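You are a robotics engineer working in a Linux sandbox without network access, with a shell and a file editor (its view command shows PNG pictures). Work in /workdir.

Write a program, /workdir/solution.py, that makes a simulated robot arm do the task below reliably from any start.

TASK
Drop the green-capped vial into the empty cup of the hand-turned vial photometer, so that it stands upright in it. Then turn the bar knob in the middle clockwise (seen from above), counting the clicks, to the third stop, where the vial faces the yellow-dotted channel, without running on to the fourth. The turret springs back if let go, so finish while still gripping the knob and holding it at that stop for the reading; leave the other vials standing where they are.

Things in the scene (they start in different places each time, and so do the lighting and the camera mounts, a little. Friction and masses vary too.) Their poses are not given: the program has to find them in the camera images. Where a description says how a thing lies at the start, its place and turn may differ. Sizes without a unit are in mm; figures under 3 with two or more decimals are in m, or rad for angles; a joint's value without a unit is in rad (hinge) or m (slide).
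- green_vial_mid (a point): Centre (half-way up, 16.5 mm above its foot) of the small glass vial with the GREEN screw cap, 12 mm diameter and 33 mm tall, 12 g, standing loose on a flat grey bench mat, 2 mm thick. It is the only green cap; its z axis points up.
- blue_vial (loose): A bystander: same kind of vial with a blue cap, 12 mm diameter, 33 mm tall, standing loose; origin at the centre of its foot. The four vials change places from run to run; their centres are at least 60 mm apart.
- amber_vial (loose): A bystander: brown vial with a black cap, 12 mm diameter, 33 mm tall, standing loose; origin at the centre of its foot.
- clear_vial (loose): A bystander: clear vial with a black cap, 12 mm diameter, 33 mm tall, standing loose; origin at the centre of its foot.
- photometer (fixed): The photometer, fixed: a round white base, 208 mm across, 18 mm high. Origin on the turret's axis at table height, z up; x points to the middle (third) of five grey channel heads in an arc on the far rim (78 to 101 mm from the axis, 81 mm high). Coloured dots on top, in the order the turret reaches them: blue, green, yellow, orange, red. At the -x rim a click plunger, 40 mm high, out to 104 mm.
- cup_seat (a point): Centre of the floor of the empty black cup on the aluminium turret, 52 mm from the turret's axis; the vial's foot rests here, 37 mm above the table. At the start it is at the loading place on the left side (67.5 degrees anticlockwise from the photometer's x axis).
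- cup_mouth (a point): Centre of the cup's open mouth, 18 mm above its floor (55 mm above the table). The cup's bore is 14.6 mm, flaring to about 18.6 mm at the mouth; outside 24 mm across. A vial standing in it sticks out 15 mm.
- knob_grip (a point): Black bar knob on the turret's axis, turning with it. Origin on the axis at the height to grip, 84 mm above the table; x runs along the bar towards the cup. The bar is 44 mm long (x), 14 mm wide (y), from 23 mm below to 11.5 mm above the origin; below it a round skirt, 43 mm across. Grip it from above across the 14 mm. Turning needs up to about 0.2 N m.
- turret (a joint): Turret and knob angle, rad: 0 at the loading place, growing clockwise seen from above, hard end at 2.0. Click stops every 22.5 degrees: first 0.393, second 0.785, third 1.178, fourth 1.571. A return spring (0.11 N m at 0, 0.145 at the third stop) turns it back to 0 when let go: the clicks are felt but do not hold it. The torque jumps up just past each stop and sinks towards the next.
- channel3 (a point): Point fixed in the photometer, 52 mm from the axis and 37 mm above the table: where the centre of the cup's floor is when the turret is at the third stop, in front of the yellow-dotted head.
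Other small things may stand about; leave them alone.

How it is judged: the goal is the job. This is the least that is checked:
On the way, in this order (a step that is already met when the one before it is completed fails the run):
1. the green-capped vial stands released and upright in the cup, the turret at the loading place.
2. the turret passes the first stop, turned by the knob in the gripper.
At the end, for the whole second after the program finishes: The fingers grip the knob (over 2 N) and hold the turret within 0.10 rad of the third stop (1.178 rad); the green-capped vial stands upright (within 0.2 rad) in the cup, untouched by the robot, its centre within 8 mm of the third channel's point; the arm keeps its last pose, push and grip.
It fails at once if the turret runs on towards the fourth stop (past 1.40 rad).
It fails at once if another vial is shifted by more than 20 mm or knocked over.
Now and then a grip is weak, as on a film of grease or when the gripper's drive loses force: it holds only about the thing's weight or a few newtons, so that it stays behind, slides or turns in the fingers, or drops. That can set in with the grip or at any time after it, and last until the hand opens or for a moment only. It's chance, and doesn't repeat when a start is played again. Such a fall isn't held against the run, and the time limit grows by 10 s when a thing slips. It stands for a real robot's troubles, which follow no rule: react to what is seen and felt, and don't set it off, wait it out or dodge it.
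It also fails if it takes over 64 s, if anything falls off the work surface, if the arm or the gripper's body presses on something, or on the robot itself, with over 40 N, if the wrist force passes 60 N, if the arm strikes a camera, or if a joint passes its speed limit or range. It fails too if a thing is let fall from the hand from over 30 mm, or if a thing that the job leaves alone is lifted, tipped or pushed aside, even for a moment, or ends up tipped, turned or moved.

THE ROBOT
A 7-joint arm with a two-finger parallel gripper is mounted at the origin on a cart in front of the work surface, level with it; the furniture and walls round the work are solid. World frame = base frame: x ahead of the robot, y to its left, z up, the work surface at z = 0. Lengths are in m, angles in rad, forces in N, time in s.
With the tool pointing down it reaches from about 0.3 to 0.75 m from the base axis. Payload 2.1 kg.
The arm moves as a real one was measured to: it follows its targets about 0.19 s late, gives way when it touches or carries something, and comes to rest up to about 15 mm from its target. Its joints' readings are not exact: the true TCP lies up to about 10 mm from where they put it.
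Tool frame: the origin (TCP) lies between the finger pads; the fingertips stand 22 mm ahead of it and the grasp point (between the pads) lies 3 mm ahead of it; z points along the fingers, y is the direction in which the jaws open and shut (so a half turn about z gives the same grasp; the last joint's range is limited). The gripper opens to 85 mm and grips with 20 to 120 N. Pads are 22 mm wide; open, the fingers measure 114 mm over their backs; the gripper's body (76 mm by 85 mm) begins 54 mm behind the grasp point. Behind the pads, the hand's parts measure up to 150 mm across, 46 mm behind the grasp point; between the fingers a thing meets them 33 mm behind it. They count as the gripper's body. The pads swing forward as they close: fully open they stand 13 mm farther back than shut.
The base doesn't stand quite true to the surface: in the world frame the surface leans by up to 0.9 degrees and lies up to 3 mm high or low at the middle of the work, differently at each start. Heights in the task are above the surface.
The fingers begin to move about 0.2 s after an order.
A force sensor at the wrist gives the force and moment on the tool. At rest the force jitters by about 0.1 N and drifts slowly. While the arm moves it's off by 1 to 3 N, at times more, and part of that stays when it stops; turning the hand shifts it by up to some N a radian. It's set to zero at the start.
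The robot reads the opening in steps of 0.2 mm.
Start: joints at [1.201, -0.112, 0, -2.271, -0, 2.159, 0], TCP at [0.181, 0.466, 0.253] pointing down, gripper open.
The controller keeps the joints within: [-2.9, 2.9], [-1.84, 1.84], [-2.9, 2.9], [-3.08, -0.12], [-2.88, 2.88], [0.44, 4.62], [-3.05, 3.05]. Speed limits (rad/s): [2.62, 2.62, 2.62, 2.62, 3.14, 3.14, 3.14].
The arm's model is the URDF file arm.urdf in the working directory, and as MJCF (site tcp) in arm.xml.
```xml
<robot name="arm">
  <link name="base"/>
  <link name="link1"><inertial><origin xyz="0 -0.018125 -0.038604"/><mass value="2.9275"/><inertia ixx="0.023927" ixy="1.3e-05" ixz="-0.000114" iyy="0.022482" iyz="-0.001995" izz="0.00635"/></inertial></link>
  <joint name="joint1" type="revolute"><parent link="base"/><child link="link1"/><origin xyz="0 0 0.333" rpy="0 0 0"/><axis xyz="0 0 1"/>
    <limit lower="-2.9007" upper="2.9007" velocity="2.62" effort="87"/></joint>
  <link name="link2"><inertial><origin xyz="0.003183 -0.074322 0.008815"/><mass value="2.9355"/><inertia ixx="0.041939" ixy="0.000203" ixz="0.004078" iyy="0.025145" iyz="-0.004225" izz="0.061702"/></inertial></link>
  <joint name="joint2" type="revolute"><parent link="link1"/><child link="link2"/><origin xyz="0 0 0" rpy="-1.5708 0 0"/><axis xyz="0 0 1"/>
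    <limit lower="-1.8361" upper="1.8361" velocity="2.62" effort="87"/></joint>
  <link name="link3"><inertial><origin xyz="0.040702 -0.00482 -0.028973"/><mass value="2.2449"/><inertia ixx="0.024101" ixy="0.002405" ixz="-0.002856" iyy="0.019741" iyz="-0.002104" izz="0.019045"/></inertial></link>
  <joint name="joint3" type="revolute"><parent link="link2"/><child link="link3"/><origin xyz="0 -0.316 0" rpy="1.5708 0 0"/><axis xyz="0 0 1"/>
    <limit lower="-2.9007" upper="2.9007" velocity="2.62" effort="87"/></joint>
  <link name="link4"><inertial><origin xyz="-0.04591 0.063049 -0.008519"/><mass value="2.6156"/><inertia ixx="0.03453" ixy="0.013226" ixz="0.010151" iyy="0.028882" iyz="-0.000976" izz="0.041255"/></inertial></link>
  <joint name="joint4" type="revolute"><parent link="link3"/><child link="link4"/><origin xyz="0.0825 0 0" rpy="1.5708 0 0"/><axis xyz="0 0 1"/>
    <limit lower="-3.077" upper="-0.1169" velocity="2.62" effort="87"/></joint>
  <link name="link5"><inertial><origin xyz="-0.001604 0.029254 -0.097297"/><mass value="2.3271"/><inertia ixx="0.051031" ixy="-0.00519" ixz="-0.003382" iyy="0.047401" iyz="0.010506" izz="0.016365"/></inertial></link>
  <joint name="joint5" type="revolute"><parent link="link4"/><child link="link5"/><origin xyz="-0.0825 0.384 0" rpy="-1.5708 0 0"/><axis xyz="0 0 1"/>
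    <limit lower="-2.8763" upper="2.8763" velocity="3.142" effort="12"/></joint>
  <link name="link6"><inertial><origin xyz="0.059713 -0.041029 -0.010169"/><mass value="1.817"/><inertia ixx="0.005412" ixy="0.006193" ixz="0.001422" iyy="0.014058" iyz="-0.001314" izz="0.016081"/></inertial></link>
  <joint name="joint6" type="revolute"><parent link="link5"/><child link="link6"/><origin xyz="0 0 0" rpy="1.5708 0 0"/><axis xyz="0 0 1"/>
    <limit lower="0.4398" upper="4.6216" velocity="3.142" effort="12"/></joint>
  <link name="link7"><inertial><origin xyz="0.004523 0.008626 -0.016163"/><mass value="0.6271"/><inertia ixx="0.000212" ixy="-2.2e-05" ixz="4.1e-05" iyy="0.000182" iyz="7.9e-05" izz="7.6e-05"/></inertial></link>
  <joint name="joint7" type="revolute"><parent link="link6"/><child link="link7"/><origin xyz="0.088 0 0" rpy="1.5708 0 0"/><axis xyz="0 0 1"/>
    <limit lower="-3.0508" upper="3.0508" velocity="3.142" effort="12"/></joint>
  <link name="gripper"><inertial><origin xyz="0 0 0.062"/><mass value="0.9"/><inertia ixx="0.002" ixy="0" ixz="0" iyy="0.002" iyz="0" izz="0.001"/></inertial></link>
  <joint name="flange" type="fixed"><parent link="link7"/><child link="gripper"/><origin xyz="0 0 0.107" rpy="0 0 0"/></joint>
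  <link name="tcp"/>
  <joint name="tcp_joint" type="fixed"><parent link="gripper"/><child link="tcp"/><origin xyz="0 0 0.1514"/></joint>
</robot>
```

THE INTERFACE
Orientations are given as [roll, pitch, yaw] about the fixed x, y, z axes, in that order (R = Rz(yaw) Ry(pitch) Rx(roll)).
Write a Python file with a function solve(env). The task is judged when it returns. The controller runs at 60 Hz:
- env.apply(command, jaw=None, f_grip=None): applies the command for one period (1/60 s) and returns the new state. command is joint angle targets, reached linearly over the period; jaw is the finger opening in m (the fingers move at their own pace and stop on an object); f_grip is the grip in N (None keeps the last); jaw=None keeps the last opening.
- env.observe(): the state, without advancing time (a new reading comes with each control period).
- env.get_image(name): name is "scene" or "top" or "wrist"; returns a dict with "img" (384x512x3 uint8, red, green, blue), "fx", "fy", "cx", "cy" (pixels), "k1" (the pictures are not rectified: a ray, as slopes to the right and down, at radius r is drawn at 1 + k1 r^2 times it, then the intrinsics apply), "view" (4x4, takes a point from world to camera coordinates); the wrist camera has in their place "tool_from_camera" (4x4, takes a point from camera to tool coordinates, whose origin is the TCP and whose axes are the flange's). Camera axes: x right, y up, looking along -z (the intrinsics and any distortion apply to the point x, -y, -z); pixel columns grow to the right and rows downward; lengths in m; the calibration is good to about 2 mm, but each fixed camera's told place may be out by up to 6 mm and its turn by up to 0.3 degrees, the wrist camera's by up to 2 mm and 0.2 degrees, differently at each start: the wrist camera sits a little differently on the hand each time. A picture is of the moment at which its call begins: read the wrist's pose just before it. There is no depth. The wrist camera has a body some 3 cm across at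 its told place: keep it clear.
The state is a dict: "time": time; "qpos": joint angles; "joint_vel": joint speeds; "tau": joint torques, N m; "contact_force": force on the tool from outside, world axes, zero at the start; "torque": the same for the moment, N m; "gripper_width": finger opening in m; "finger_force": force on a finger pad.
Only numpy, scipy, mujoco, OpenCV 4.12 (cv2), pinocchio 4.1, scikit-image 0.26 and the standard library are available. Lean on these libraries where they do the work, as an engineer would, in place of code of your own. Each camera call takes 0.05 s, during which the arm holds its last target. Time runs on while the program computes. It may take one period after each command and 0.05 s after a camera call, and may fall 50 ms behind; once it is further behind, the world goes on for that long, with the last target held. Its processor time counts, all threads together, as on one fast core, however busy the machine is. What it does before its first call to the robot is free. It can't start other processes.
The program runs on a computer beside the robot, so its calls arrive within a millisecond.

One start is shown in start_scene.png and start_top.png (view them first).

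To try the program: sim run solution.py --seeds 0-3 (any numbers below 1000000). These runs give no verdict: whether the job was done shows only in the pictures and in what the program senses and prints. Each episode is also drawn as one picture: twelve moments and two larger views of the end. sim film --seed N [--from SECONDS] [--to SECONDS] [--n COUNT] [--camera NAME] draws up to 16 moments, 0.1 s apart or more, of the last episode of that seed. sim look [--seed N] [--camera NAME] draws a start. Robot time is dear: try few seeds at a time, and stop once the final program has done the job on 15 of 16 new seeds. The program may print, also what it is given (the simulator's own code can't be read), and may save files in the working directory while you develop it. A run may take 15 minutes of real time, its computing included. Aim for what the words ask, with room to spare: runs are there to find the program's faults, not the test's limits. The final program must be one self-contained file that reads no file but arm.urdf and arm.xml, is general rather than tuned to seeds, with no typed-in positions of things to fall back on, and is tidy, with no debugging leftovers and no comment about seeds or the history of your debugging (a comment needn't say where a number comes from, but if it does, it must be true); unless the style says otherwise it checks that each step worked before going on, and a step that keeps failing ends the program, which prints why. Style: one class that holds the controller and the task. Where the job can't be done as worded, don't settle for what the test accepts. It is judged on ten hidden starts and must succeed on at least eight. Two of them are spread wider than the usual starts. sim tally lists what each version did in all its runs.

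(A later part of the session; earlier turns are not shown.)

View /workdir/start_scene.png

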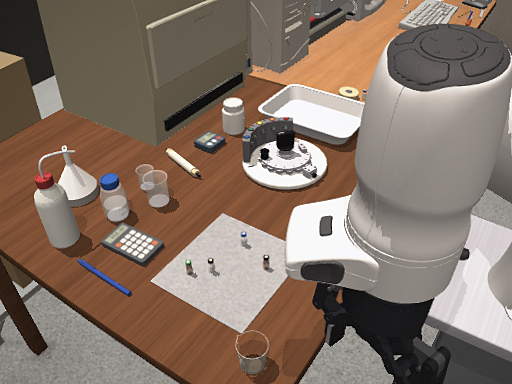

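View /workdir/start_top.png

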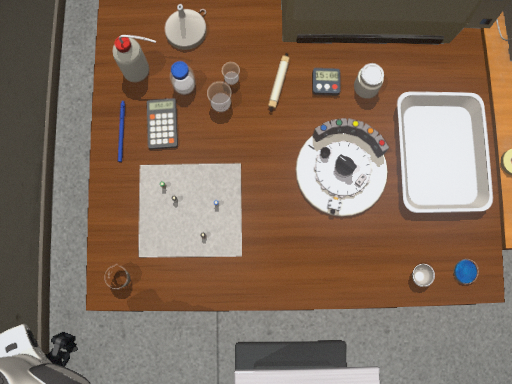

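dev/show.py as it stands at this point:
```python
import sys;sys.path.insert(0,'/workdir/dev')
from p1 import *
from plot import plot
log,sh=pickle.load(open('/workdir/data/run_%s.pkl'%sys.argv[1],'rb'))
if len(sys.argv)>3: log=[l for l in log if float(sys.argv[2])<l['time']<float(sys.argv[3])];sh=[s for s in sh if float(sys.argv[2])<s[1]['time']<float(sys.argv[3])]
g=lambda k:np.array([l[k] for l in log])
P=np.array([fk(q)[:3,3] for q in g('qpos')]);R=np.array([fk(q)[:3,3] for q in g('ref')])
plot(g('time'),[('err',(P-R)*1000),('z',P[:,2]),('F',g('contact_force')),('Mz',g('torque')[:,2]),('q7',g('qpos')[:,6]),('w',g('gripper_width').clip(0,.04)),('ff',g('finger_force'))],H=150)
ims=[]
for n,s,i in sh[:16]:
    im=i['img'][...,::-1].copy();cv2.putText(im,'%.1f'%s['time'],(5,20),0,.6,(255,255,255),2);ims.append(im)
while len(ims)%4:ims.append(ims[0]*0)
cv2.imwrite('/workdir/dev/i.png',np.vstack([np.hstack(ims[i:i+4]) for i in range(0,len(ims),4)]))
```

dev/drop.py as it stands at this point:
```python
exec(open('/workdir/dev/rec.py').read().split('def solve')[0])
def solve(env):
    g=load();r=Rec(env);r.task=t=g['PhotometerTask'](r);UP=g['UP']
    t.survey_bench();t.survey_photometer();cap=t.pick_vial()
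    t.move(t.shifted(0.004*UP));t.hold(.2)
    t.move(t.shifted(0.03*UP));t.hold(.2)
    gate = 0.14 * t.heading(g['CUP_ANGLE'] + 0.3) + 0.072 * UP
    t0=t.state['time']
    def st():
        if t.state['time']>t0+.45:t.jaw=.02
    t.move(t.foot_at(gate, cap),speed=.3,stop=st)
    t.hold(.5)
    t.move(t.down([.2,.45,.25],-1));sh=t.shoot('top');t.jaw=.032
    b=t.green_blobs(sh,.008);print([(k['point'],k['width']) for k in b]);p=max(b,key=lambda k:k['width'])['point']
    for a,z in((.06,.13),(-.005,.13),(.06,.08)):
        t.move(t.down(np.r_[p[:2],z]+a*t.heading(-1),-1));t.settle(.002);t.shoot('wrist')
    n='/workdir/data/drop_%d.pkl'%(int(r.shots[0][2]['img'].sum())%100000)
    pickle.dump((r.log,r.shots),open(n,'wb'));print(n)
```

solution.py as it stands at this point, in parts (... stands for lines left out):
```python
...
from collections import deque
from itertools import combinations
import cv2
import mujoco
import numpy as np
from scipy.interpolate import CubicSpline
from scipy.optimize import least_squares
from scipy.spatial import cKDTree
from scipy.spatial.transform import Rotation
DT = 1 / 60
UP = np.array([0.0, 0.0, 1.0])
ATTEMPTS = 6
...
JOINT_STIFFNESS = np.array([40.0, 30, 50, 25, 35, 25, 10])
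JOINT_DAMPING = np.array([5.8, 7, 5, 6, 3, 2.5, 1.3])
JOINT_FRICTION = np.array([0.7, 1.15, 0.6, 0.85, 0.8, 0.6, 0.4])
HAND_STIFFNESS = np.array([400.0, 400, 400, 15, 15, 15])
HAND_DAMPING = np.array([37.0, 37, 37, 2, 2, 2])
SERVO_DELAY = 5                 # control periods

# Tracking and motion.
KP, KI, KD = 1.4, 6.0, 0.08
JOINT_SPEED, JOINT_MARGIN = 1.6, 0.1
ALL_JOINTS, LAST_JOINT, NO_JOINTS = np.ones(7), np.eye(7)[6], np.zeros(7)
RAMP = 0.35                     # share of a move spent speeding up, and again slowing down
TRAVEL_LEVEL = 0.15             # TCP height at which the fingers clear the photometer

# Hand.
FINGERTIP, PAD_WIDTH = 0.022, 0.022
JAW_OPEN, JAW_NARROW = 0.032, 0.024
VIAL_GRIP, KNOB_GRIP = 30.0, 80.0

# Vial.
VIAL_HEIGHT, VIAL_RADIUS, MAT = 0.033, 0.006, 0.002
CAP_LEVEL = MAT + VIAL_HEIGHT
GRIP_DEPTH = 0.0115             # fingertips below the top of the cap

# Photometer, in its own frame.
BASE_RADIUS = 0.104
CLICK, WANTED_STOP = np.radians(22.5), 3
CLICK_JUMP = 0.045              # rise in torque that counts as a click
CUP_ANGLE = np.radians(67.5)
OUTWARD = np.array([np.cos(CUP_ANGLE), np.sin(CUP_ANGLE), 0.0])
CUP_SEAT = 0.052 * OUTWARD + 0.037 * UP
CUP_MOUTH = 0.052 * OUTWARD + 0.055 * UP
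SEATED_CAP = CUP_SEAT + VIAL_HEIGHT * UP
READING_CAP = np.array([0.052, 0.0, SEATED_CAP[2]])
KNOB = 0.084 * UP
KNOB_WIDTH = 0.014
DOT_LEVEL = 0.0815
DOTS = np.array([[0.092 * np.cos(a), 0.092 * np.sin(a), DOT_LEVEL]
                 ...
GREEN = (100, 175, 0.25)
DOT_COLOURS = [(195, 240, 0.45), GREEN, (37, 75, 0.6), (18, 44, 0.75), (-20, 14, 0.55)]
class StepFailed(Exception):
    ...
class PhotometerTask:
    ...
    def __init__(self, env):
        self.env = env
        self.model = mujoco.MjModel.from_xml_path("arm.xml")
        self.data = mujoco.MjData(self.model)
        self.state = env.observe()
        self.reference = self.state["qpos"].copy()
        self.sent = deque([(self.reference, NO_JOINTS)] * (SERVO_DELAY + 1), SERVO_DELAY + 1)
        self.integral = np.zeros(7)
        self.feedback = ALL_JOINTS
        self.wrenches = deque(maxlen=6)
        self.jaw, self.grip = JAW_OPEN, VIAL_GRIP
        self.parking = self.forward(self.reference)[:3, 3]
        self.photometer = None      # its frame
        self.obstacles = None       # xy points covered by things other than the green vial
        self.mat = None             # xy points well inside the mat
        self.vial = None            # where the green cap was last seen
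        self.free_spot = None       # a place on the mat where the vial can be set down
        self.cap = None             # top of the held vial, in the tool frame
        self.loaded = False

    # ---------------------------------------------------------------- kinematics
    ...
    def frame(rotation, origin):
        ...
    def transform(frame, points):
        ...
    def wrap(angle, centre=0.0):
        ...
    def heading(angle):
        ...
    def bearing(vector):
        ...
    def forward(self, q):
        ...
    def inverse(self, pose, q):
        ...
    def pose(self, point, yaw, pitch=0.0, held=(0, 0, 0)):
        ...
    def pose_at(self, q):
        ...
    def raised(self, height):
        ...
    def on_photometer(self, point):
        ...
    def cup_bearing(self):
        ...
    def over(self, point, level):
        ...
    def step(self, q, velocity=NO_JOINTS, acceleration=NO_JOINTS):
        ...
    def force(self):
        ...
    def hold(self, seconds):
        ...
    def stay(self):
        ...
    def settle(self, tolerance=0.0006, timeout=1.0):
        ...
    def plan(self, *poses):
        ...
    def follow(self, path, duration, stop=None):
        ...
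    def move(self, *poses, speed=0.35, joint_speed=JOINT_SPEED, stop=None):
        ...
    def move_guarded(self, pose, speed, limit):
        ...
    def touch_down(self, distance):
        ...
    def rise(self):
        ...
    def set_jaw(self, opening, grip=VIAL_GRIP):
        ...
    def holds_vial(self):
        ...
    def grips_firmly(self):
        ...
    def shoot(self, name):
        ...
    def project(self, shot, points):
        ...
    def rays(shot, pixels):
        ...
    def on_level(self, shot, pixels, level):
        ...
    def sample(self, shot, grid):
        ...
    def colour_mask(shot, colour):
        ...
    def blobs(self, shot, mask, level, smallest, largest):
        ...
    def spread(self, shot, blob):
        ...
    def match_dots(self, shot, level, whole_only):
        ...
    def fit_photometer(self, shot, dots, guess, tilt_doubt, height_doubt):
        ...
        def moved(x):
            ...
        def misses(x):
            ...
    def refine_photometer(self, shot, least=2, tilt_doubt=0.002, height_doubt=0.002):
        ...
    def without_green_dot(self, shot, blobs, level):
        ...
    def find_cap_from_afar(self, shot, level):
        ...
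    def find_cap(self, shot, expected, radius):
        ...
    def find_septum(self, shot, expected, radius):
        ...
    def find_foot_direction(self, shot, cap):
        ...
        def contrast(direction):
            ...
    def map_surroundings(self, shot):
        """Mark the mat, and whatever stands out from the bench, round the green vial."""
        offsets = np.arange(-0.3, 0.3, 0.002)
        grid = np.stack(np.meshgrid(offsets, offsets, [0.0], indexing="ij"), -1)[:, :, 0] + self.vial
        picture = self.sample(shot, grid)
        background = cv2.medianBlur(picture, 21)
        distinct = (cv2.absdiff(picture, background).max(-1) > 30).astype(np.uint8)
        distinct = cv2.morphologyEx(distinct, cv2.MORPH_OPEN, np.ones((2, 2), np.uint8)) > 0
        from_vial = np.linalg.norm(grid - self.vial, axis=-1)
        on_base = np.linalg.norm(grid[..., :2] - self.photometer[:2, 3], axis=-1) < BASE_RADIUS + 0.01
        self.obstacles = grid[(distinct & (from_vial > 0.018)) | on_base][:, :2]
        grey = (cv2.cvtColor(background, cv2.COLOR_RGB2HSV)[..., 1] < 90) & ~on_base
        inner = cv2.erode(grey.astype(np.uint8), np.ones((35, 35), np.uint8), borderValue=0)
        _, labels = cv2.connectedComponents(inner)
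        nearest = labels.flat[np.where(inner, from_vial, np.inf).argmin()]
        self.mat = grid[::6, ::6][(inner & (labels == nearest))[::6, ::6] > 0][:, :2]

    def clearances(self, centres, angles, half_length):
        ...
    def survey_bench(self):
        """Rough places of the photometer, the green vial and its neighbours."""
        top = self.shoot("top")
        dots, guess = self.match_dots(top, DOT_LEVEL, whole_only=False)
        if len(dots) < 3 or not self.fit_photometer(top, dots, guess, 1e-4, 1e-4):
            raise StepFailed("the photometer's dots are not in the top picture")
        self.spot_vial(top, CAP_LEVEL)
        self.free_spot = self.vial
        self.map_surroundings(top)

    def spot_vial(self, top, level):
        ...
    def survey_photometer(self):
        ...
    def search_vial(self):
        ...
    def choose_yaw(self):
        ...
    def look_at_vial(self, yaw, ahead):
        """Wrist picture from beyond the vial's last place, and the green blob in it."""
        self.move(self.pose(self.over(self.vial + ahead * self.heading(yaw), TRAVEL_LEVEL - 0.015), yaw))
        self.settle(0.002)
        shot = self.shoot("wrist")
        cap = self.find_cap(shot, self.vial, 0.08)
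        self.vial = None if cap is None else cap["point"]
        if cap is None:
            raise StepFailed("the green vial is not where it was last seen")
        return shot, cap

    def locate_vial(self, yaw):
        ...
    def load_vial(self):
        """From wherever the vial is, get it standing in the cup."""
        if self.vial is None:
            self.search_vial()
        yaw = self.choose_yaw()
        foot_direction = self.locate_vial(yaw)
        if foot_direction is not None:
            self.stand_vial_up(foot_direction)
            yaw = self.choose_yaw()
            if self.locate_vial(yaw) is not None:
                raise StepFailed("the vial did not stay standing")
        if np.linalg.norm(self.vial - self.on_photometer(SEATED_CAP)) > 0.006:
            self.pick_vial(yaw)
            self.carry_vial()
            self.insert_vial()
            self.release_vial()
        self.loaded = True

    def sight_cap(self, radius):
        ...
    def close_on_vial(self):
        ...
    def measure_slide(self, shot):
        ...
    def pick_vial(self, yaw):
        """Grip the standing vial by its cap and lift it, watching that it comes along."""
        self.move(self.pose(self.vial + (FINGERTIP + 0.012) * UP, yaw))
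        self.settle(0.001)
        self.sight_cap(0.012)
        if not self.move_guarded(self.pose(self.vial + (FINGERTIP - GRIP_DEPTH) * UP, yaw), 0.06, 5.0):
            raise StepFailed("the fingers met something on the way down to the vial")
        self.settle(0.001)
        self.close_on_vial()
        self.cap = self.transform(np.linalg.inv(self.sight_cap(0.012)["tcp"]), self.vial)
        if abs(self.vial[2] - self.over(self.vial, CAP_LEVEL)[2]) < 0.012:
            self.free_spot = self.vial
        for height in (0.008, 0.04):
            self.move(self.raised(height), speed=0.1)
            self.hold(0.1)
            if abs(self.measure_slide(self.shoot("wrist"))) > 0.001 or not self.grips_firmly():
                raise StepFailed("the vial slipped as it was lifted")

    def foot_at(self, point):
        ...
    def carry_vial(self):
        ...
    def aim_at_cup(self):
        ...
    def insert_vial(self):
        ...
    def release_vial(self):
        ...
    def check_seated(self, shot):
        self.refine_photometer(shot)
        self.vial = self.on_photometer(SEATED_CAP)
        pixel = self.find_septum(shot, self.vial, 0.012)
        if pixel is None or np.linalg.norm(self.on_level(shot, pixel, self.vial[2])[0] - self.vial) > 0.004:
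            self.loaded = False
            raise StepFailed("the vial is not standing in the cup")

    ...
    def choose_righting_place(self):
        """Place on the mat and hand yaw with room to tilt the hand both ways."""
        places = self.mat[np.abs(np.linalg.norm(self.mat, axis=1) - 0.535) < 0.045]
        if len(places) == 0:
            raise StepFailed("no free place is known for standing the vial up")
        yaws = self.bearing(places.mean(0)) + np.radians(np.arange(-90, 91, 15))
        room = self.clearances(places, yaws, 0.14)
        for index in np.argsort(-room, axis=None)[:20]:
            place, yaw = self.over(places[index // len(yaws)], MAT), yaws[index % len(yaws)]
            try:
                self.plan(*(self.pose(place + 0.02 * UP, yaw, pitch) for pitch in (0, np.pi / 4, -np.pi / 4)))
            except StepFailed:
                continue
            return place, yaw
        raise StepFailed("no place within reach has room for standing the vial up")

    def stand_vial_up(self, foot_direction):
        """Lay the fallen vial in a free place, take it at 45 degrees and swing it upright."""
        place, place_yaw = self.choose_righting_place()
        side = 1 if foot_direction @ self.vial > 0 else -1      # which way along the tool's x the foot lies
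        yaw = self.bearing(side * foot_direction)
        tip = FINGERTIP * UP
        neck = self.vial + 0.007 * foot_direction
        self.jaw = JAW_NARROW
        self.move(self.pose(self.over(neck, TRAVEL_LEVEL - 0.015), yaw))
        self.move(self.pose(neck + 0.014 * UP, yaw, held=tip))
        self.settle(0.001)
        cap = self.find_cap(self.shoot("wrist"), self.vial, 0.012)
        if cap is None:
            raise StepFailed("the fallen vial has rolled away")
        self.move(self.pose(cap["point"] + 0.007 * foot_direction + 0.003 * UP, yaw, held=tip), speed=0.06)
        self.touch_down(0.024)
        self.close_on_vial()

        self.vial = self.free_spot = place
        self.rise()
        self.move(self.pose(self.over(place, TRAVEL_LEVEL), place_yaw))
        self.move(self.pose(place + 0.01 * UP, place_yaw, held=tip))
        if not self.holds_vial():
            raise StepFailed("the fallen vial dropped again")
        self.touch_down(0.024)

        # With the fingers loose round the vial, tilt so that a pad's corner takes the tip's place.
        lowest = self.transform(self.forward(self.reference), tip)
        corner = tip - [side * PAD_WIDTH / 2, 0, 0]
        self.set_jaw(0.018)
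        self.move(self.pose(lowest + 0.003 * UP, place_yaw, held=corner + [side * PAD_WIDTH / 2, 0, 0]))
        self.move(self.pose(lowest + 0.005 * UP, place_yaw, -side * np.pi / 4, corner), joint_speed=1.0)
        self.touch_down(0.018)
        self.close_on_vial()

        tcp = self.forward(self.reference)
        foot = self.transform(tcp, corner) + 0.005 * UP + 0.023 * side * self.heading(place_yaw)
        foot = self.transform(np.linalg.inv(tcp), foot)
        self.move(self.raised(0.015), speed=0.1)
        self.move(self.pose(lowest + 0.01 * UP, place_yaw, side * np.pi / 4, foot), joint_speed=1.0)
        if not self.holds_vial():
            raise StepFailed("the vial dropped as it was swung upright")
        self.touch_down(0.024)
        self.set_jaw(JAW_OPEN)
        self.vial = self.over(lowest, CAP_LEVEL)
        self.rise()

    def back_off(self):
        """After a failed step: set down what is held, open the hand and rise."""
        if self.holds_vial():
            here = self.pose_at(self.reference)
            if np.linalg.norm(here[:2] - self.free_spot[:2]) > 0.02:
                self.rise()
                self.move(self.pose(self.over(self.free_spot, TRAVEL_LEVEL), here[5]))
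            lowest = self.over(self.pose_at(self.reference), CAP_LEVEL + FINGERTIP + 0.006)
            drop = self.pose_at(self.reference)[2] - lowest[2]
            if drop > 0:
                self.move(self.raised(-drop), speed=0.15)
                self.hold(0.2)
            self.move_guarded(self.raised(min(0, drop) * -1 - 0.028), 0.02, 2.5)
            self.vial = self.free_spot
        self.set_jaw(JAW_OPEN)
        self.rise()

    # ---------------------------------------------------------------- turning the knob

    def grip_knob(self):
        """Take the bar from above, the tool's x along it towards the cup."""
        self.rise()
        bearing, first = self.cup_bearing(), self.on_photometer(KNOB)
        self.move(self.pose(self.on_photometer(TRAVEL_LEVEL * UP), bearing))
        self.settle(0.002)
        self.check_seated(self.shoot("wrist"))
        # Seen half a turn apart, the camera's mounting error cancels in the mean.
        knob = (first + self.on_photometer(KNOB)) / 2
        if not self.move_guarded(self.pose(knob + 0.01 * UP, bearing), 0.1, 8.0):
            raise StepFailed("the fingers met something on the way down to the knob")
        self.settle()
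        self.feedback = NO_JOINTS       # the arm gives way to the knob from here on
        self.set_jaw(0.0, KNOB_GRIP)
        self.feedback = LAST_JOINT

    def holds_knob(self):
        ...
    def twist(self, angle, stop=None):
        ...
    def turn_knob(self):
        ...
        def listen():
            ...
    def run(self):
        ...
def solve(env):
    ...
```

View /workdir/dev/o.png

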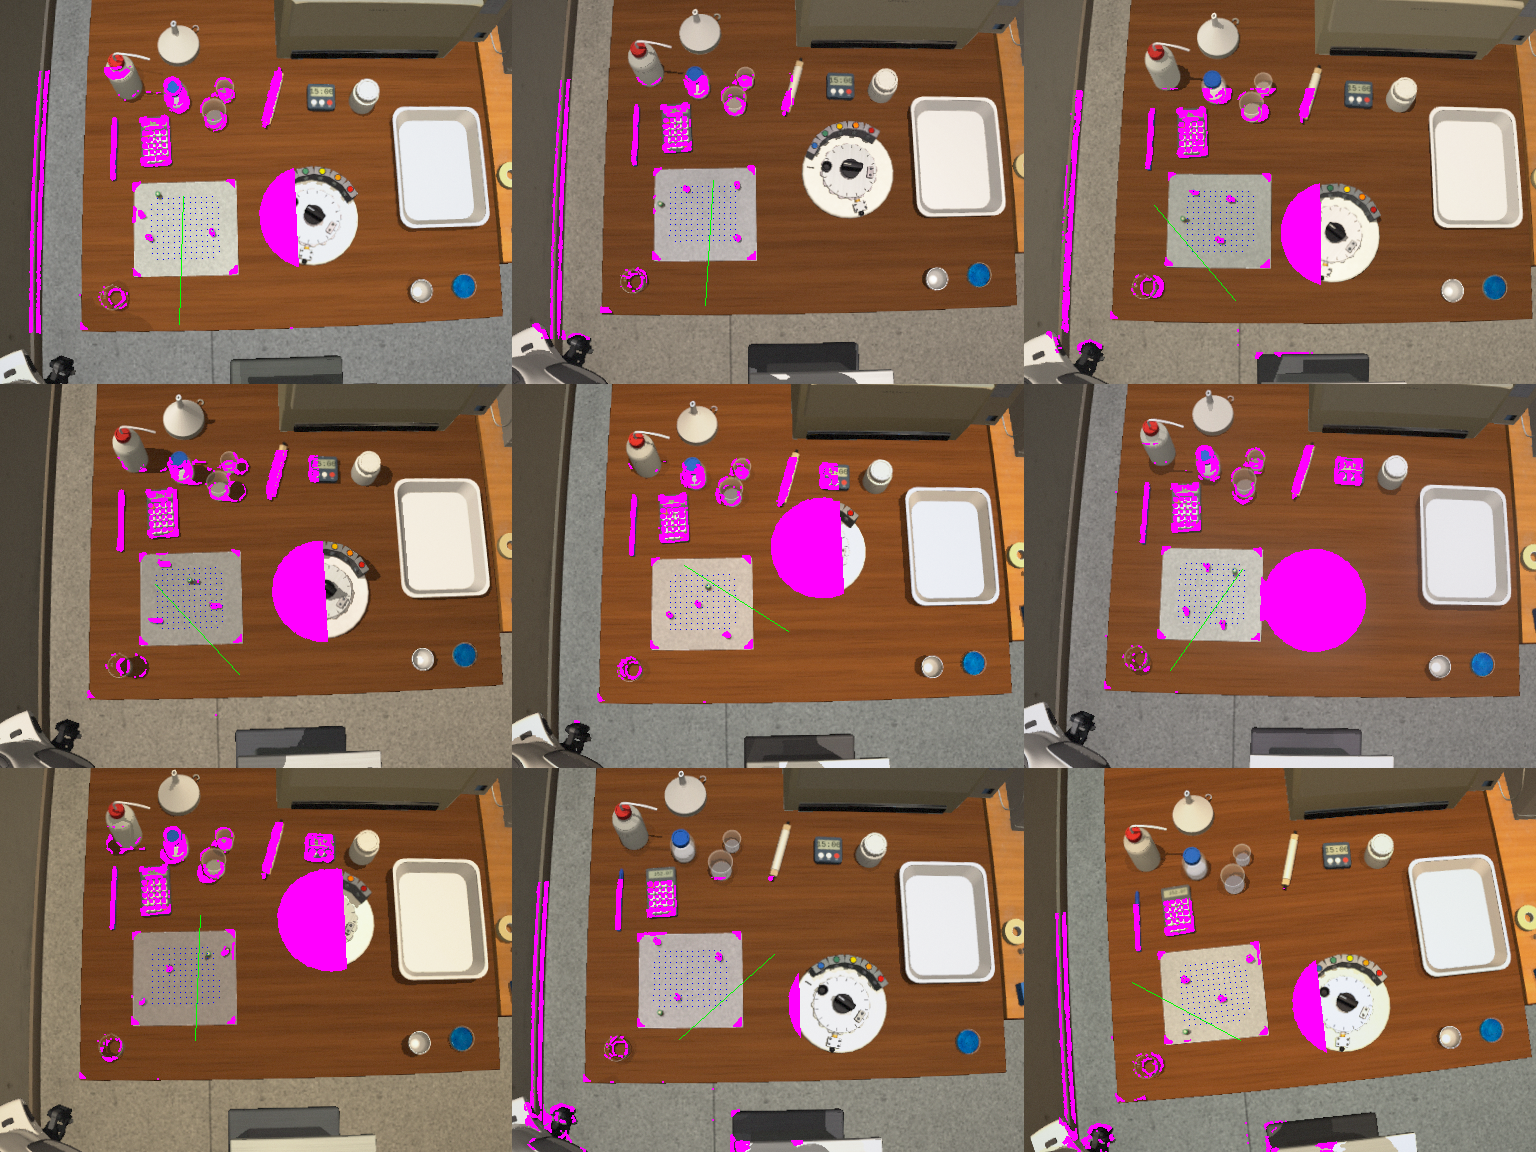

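```bash
cd /workdir; python3 - <<'E'
s=open('solution.py').read()
def rep(a,b):
    global s
    assert s.count(a)==1,a
    s=s.replace(a,b)
rep("""        background = cv2.medianBlur(picture, 21)
        distinct = (cv2.absdiff(picture, background).max(-1) > 30).astype(np.uint8)
""","""        dark = cv2.morphologyEx(picture, cv2.MORPH_BLACKHAT, np.ones((13, 13), np.uint8))
        bright = cv2.morphologyEx(picture, cv2.MORPH_TOPHAT, np.ones((7, 7), np.uint8))
        distinct = (np.maximum(dark, bright).max(-1) > 40).astype(np.uint8)
""")
rep("cv2.cvtColor(background, cv2","cv2.cvtColor(cv2.medianBlur(picture, 21), cv2")
rep("        self.free_spot = self.vial\n        self.map","        self.free_spot = self.vial - VIAL_HEIGHT * UP\n        self.map")
rep("            self.free_spot = self.vial\n        for","            self.free_spot = self.vial - VIAL_HEIGHT * UP\n        for")
rep("self.over(places[index // len(yaws)], MAT), yaws","np.r_[places[index // len(yaws)], self.free_spot[2]], yaws")
rep("FINGERTIP, PAD_WIDTH = 0.022, 0.022\n","TIP = np.array([0.0, 0.0, 0.022])       # between the fingertips, in the tool frame\nPAD_WIDTH = 0.022\n")
rep("self.pose(self.vial + (FINGERTIP + 0.012) * UP, yaw)","self.pose(self.vial + 0.012 * UP, yaw, held=TIP)")
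rep("self.pose(self.vial + (FINGERTIP - GRIP_DEPTH) * UP, yaw)","self.pose(self.vial - GRIP_DEPTH * UP, yaw, held=TIP)")
a=s.index("    def stand_vial_up");b=s.index("    # ---------------------------------------------------------------- turning")
s=s[:a]+'''    def stand_vial_up(self, foot_direction):
        """Move the fallen vial to a free place and swing it upright there."""
        place, yaw = self.choose_righting_place()
        side = 1 if foot_direction @ self.vial > 0 else -1      # the foot lies along side * tool x
        self.pick_lying_vial(foot_direction, self.bearing(side * foot_direction))
        self.vial = self.free_spot = place
        self.rise()
        self.move(self.pose(self.over(place, TRAVEL_LEVEL), yaw))
        self.move(self.pose(place + 0.012 * UP, yaw, held=TIP))
        if not self.holds_vial():
            self.vial = None
            raise StepFailed("the fallen vial dropped again")
        self.touch_down(0.024)
        self.swing_upright(yaw, side)
        self.vial = self.over(place, CAP_LEVEL)
        self.rise()

    def pick_lying_vial(self, foot_direction, yaw):
        """Grip the lying vial by its neck from above, the fingertips just off the surface."""
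        to_neck = CAP_TO_NECK * foot_direction
        self.jaw = JAW_NARROW
        self.move(self.pose(self.over(self.vial + to_neck, LOOK_LEVEL), yaw))
        self.move(self.pose(self.vial + to_neck + 0.014 * UP, yaw, held=TIP))
        self.settle(0.001)
        cap = self.find_cap(self.shoot("wrist"), self.vial, 0.012)
        if cap is None:
            raise StepFailed("the fallen vial has rolled away")
        self.move(self.pose(cap["point"] + to_neck + 0.003 * UP, yaw, held=TIP), speed=0.06)
        self.touch_down(0.024)
        self.close_on_vial()

    def swing_upright(self, yaw, side):
        """Grip the lying vial afresh with the hand tilted 45 degrees, and tilt it 45 the other way."""
        ground = self.transform(self.forward(self.reference), TIP)
        corner = TIP - [side * PAD_WIDTH / 2, 0, 0]
        self.set_jaw(0.018)
        self.move(self.raised(0.002))
        self.move(self.pose(ground + 0.005 * UP, yaw, -side * np.pi / 4, corner), joint_speed=1.0)
        self.touch_down(0.018)
        self.close_on_vial()
        tcp = self.forward(self.reference)
        neck = self.transform(tcp, corner) + (VIAL_RADIUS - 0.001) * UP
        foot = self.transform(np.linalg.inv(tcp), neck + NECK_TO_FOOT * side * self.heading(yaw))
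        self.move(self.raised(0.025), speed=0.1)
        self.move(self.pose(ground + 0.015 * UP, yaw, side * np.pi / 4, foot), joint_speed=1.0)
        if not self.holds_vial():
            raise StepFailed("the vial dropped as it was swung upright")
        self.touch_down(0.028)
        self.set_jaw(JAW_OPEN)

    def back_off(self):
        """After a failed step: set down the vial if it is still held, open the hand and rise."""
        if self.holds_vial():
            here = self.pose_at(self.reference)
            if np.linalg.norm(here[:2] - self.free_spot[:2]) > 0.03:
                self.rise()
                self.move(self.pose(self.over(self.free_spot, TRAVEL_LEVEL), here[5]))
            above = self.pose(self.free_spot + (VIAL_HEIGHT + 0.004) * UP, here[5], held=TIP)
            if self.pose_at(self.reference)[2] > above[2]:
                self.move(above, speed=0.15)
                self.hold(0.2)
            self.move_guarded(self.pose(self.free_spot + 0.003 * UP, here[5], held=TIP), 0.02, 2.5)
            self.vial = self.free_spot + VIAL_HEIGHT * UP
        self.set_jaw(JAW_OPEN)
        self.rise()

'''+s[b:]
rep("GRIP_DEPTH = 0.0115 ","CAP_TO_NECK, NECK_TO_FOOT = 0.007, 0.023\nGRIP_DEPTH = 0.0115 ")
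rep("TRAVEL_LEVEL - 0.015), yaw))\n        self.settle","LOOK_LEVEL), yaw))\n        self.settle")
rep("clear the photometer\n","clear the photometer\nLOOK_LEVEL = 0.135              # TCP height for measuring the vial\n")
rep("        self.loaded = False\n\n","        self.knob = None            # where the knob was seen with the camera on the cup's side\n        self.loaded = False\n\n")
rep("        self.loaded = True\n","        self.knob, self.loaded = self.on_photometer(KNOB), True\n")
rep("bearing, first = self.cup_bearing(), self.on_photometer(KNOB)","bearing = self.cup_bearing()")
rep("(first + self","(self.knob + self")
open('solution.py','w').write(s)
E
python3 dev/a7.py | cut -c1-30,150-260
cat > dev/mk.py <<'E'
import sys
# dev-only fault injection: forces the jaw order open for a while in a chosen step
open('/workdir/dev/fault.py','w').write('''exec(open('/workdir/dev/rec.py').read().split('def solve')[0])
FAULTS=%s
def solve(env):
    g=load();C=g['PhotometerTask'];pend=list(FAULTS);act=[]
    class R(Rec):
        def apply(s,c,jaw=None,f_grip=None):
            if act:
                t0,w,dur=act[0];now=s.env.observe()['time']
                if now>t0:
                    if jaw>0 or now>t0+dur:act.clear()
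                    else:jaw=w
            return super().apply(c,jaw,f_grip)
    def hook(n):
        f=getattr(C,n)
        def h(self,*a,**k):
            print('  %%.1f %%s'%%(self.state['time'],n),*a)
            if pend and pend[0][0]==n:p=pend.pop(0);act.append((self.state['time']+p[1],p[2],p[3]))
            return f(self,*a,**k)
        setattr(C,n,h)
    for n in 'search_vial locate_vial pick_vial close_on_vial carry_vial insert_vial release_vial stand_vial_up swing_upright grip_knob turn_knob back_off'.split():hook(n)
    r=R(env);r.task=t=C(r)
    try:t.run()
    except Exception:print(traceback.format_exc())
    n='/workdir/data/run_%%d.pkl'%%(int(r.shots[0][2]['img'].sum())%%100000)
    pickle.dump((r.log,r.shots),open(n,'wb'));print(n)
'''%sys.argv[1])
E
python3 dev/mk.py "[('carry_vial',1.0,.02,9),('turn_knob',2,.024,9)]"; sim run dev/fault.py --seeds 10
```

View /workdir/dev/o.png

```text
data/run_27649.pkl 0.06 0.03 [2]]
data/run_27825.pkl 0.04 0.02 [2]]
data/run_38858.pkl 0.04 0.02 []]
data/run_52356.pkl 0.07 0.02 [21]]
data/run_63393.pkl 0.22 0.02 []]
data/run_77983.pkl 0.04 0.02 []
data/run_9867.pkl 0.23 0.02 [01]]
data/drop_15478.pkl 0.05 0.02 .89]]
[0.49 0.15 0.01]
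[-0.6  0.8 -0. ] None
data/drop_49002.pkl 0.04 0.05 2.78]]
[0.49 0.15 0.01]
[-0.6  0.8 -0. ] None
[573.99 313.    35.  ] [0.58 0
[546.88 255.99  35.  ] [0.53 0
[509.17 332.59  35.  ] [0.5  0
[548.57 206.93  35.  ] [0.55 0
[524.03 346.72  35.  ] [0.52 0
[537.71 237.05  35.  ] [0.54 0
seed 10: ran (52.28 s, 0.12 s of it while the program computed)
  peaks (forces smoothed over 0.04 s; joint_speed as a share of its limit): {'wrist_N': 5.33, 'joint_speed': 0.51}
  printed:
      2.5 locate_vial -1.941041552086563
      4.9 pick_vial -1.941041552086563
      6.5 close_on_vial
      8.3 carry_vial
    At 9.9 s: the vial dropped on the way to the cup.
      9.9 back_off
      10.9 search_vial
      13.1 locate_vial -1.941041552086563
      16.6 stand_vial_up [-0.0632 -0.998   0.    ]
      23.8 close_on_vial
      29.9 swing_upright 1.2566378534502194 -1
      34.5 close_on_vial
      48.7 locate_vial -1.941041552086562
    At 48.7 s: a move would leave the joints' range.
      48.7 back_off
      49.2 locate_vial -1.941041552086562
    At 49.2 s: a move would leave the joints' range.
      49.2 back_off
      49.6 locate_vial -1.941041552086562
    At 49.6 s: a move would leave the joints' range.
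      49.6 back_off
      50.0 locate_vial -1.941041552086562
    At 50.0 s: a move would leave the joints' range.
      50.0 back_off
      50.5 locate_vial -1.941041552086562
    At 50.5 s: a move would leave the joints' range.
      50.5 back_off
    Stopped: the job was not done in 6 attempts.
    /workdir/data/run_20074.pkl
seed 10 drawn, picture: /workdir/pics/film_17_10.png
1 run
```

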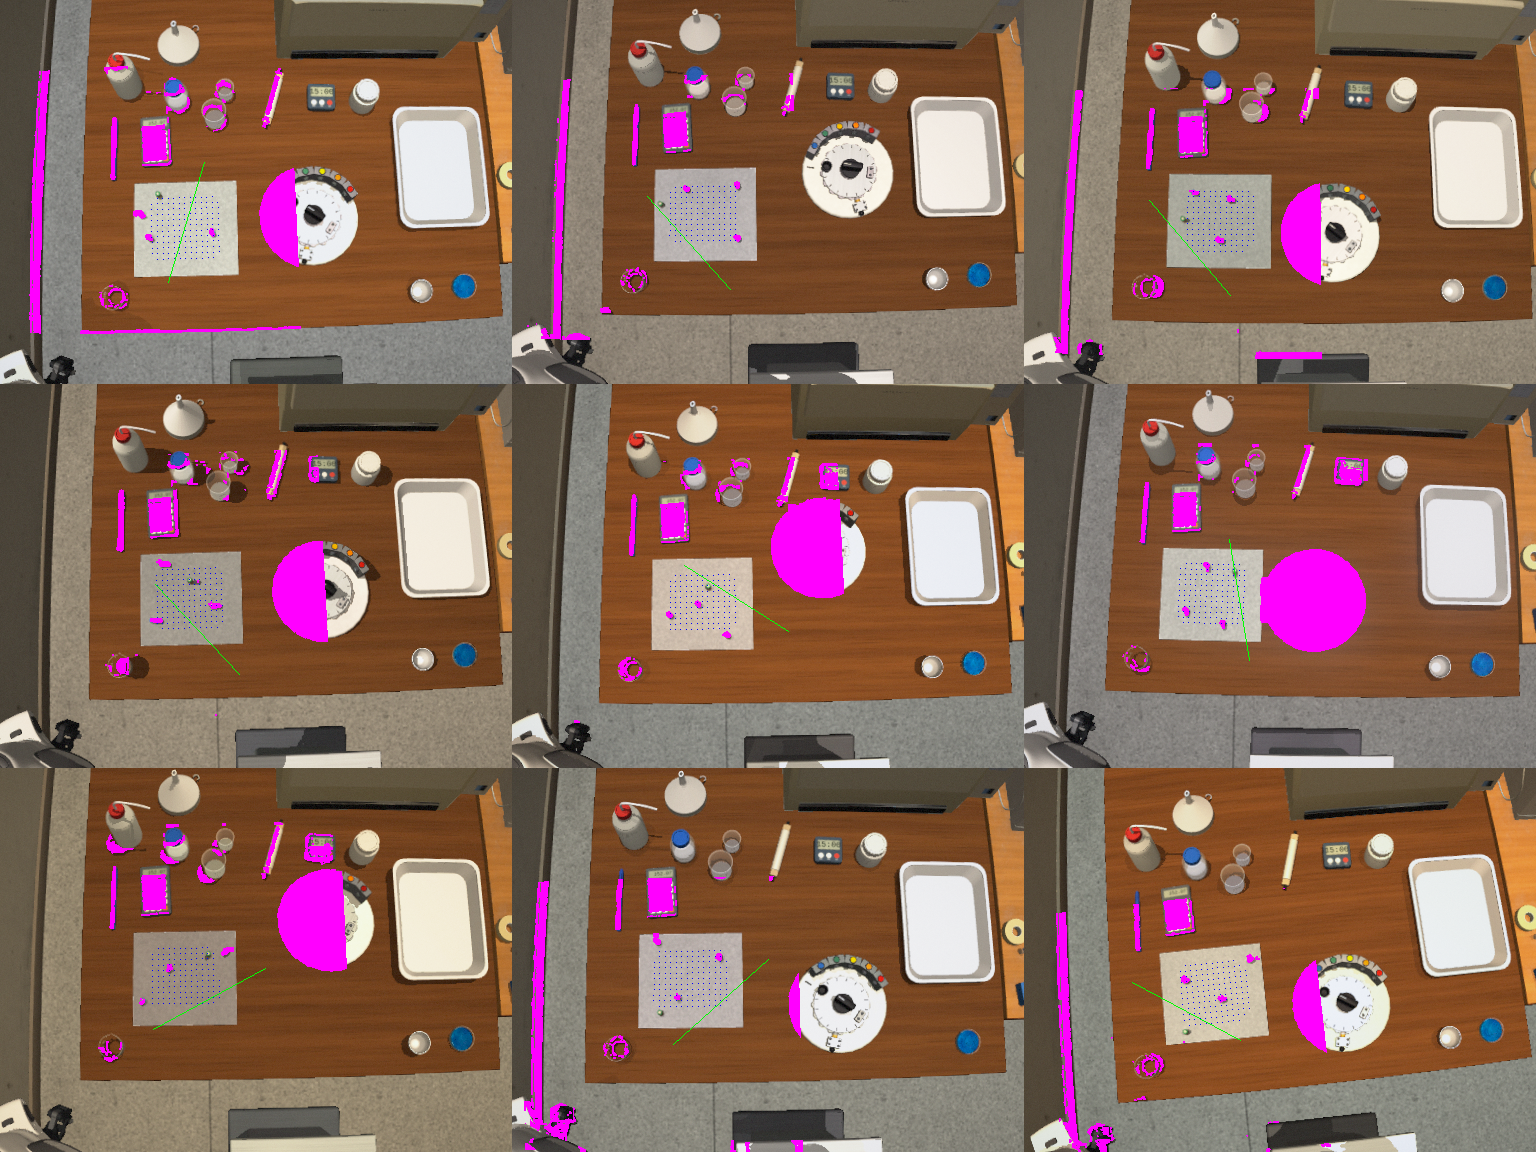

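```bash
cd /workdir; python3 dev/show.py 20074 10 51; sim film --seed 10 --from 28 --to 49 --n 12; python3 - <<'E'
import pickle,numpy as np
np.set_printoptions(precision=2,suppress=True)
log,sh=pickle.load(open('data/run_20074.pkl','rb'))
for l in log[1500::60]:print(round(l['time'],1),l['qpos'])
E
```

View /workdir/dev/o.png

```text
picture: /workdir/pics/part_0_10.png
25.7 [ 0.25  0.27  0.02 -2.07 -0.01  2.34 -1.19]
26.7 [ 0.59  0.15  0.03 -2.24 -0.01  2.39 -0.63]
27.7 [ 0.59  0.38  0.03 -2.26 -0.02  2.64 -0.62]
28.7 [ 0.59  0.4   0.03 -2.26 -0.03  2.66 -0.61]
29.7 [ 0.59  0.4   0.03 -2.26 -0.03  2.66 -0.61]
30.7 [ 0.59  0.39  0.03 -2.26 -0.03  2.65 -0.61]
31.7 [ 0.71  0.62  0.02 -1.81 -0.27  1.99 -0.36]
32.7 [ 0.77  0.87  0.02 -1.43 -0.34  1.57 -0.34]
33.7 [ 0.77  0.89  0.02 -1.42 -0.34  1.58 -0.34]
34.7 [ 0.77  0.89  0.02 -1.42 -0.34  1.58 -0.34]
35.7 [ 0.77  0.84  0.02 -1.44 -0.34  1.55 -0.34]
36.7 [ 0.77  0.81  0.02 -1.49 -0.33  1.6  -0.34]
37.7 [ 0.73  0.67  0.02 -1.68 -0.3   1.81 -0.36]
38.7 [ 0.67  0.5   0.02 -1.96 -0.23  2.15 -0.41]
39.7 [ 0.6   0.36  0.03 -2.21 -0.09  2.51 -0.55]
40.7 [ 0.56  0.3   0.05 -2.4   0.34  2.84 -0.96]
41.7 [ 0.53  0.29  0.11 -2.42  1.32  2.91 -1.89]
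42.7 [ 0.42  0.29  0.13 -2.41  1.83  2.74 -2.46]
43.7 [ 0.37  0.29  0.13 -2.44  1.93  2.63 -2.6 ]
44.7 [ 0.37  0.29  0.13 -2.44  1.94  2.62 -2.61]
45.7 [ 0.36  0.33  0.13 -2.43  1.97  2.61 -2.66]
46.7 [ 0.36  0.34  0.13 -2.42  1.99  2.61 -2.68]
47.7 [ 0.36  0.34  0.13 -2.42  1.98  2.61 -2.67]
48.7 [ 0.38  0.03  0.13 -2.53  1.68  2.64 -2.27]
49.7 [ 0.38  0.02  0.13 -2.53  1.66  2.64 -2.26]
50.7 [ 0.38  0.02  0.13 -2.53  1.67  2.64 -2.26]
```

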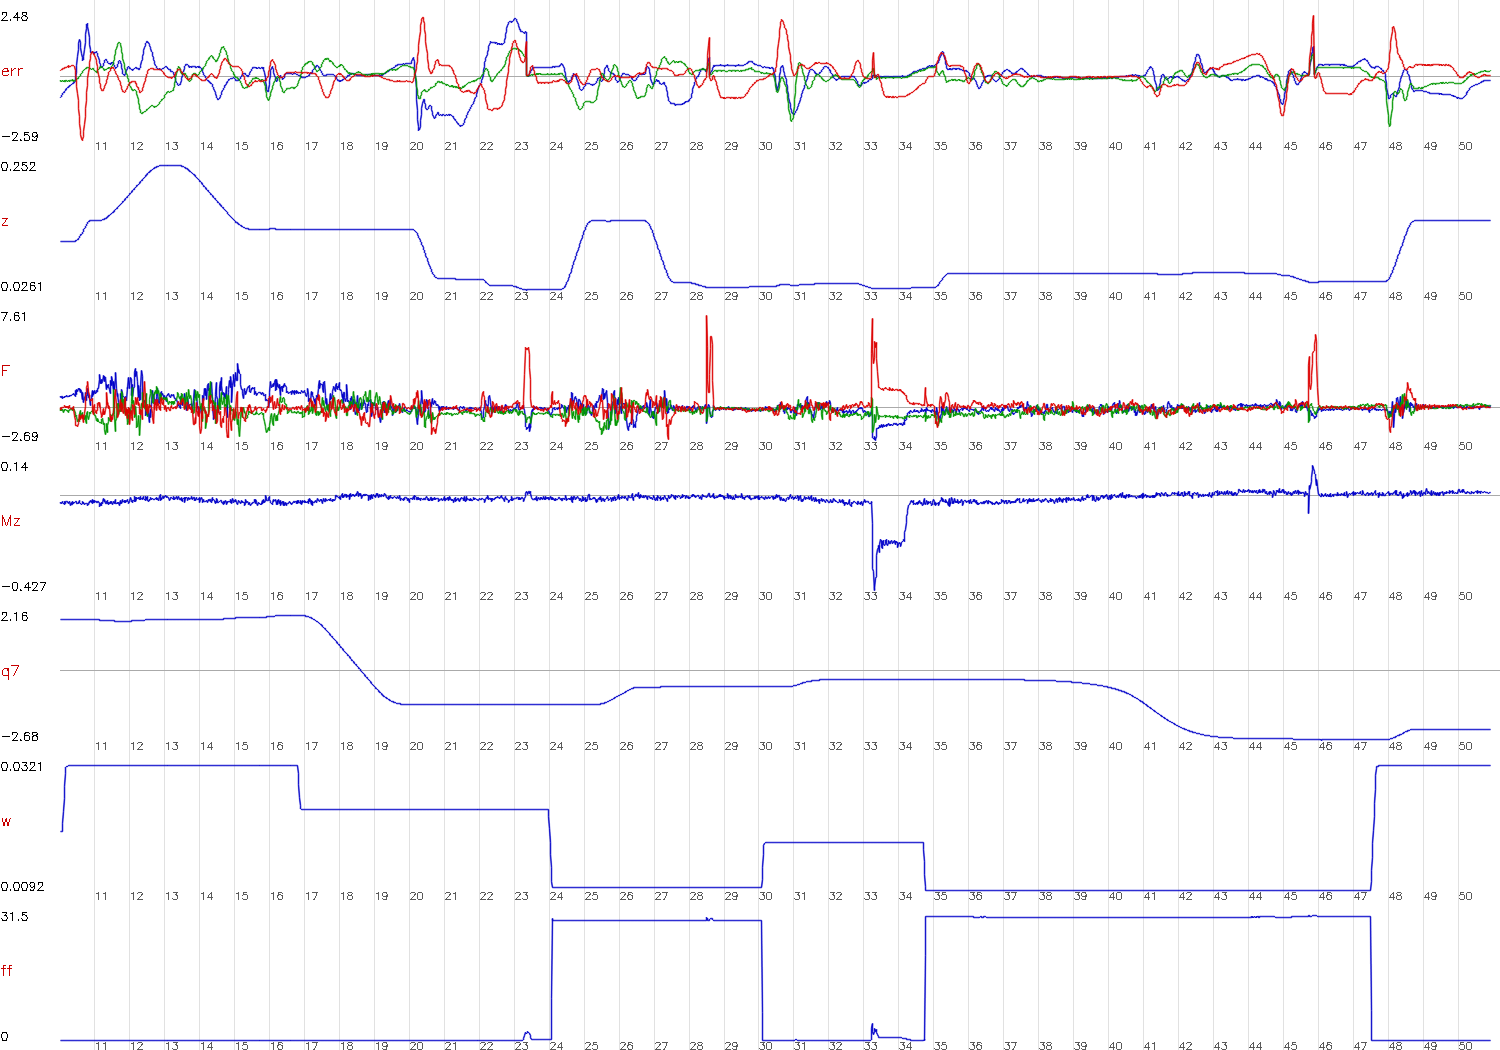

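View /workdir/pics/part_0_10.png

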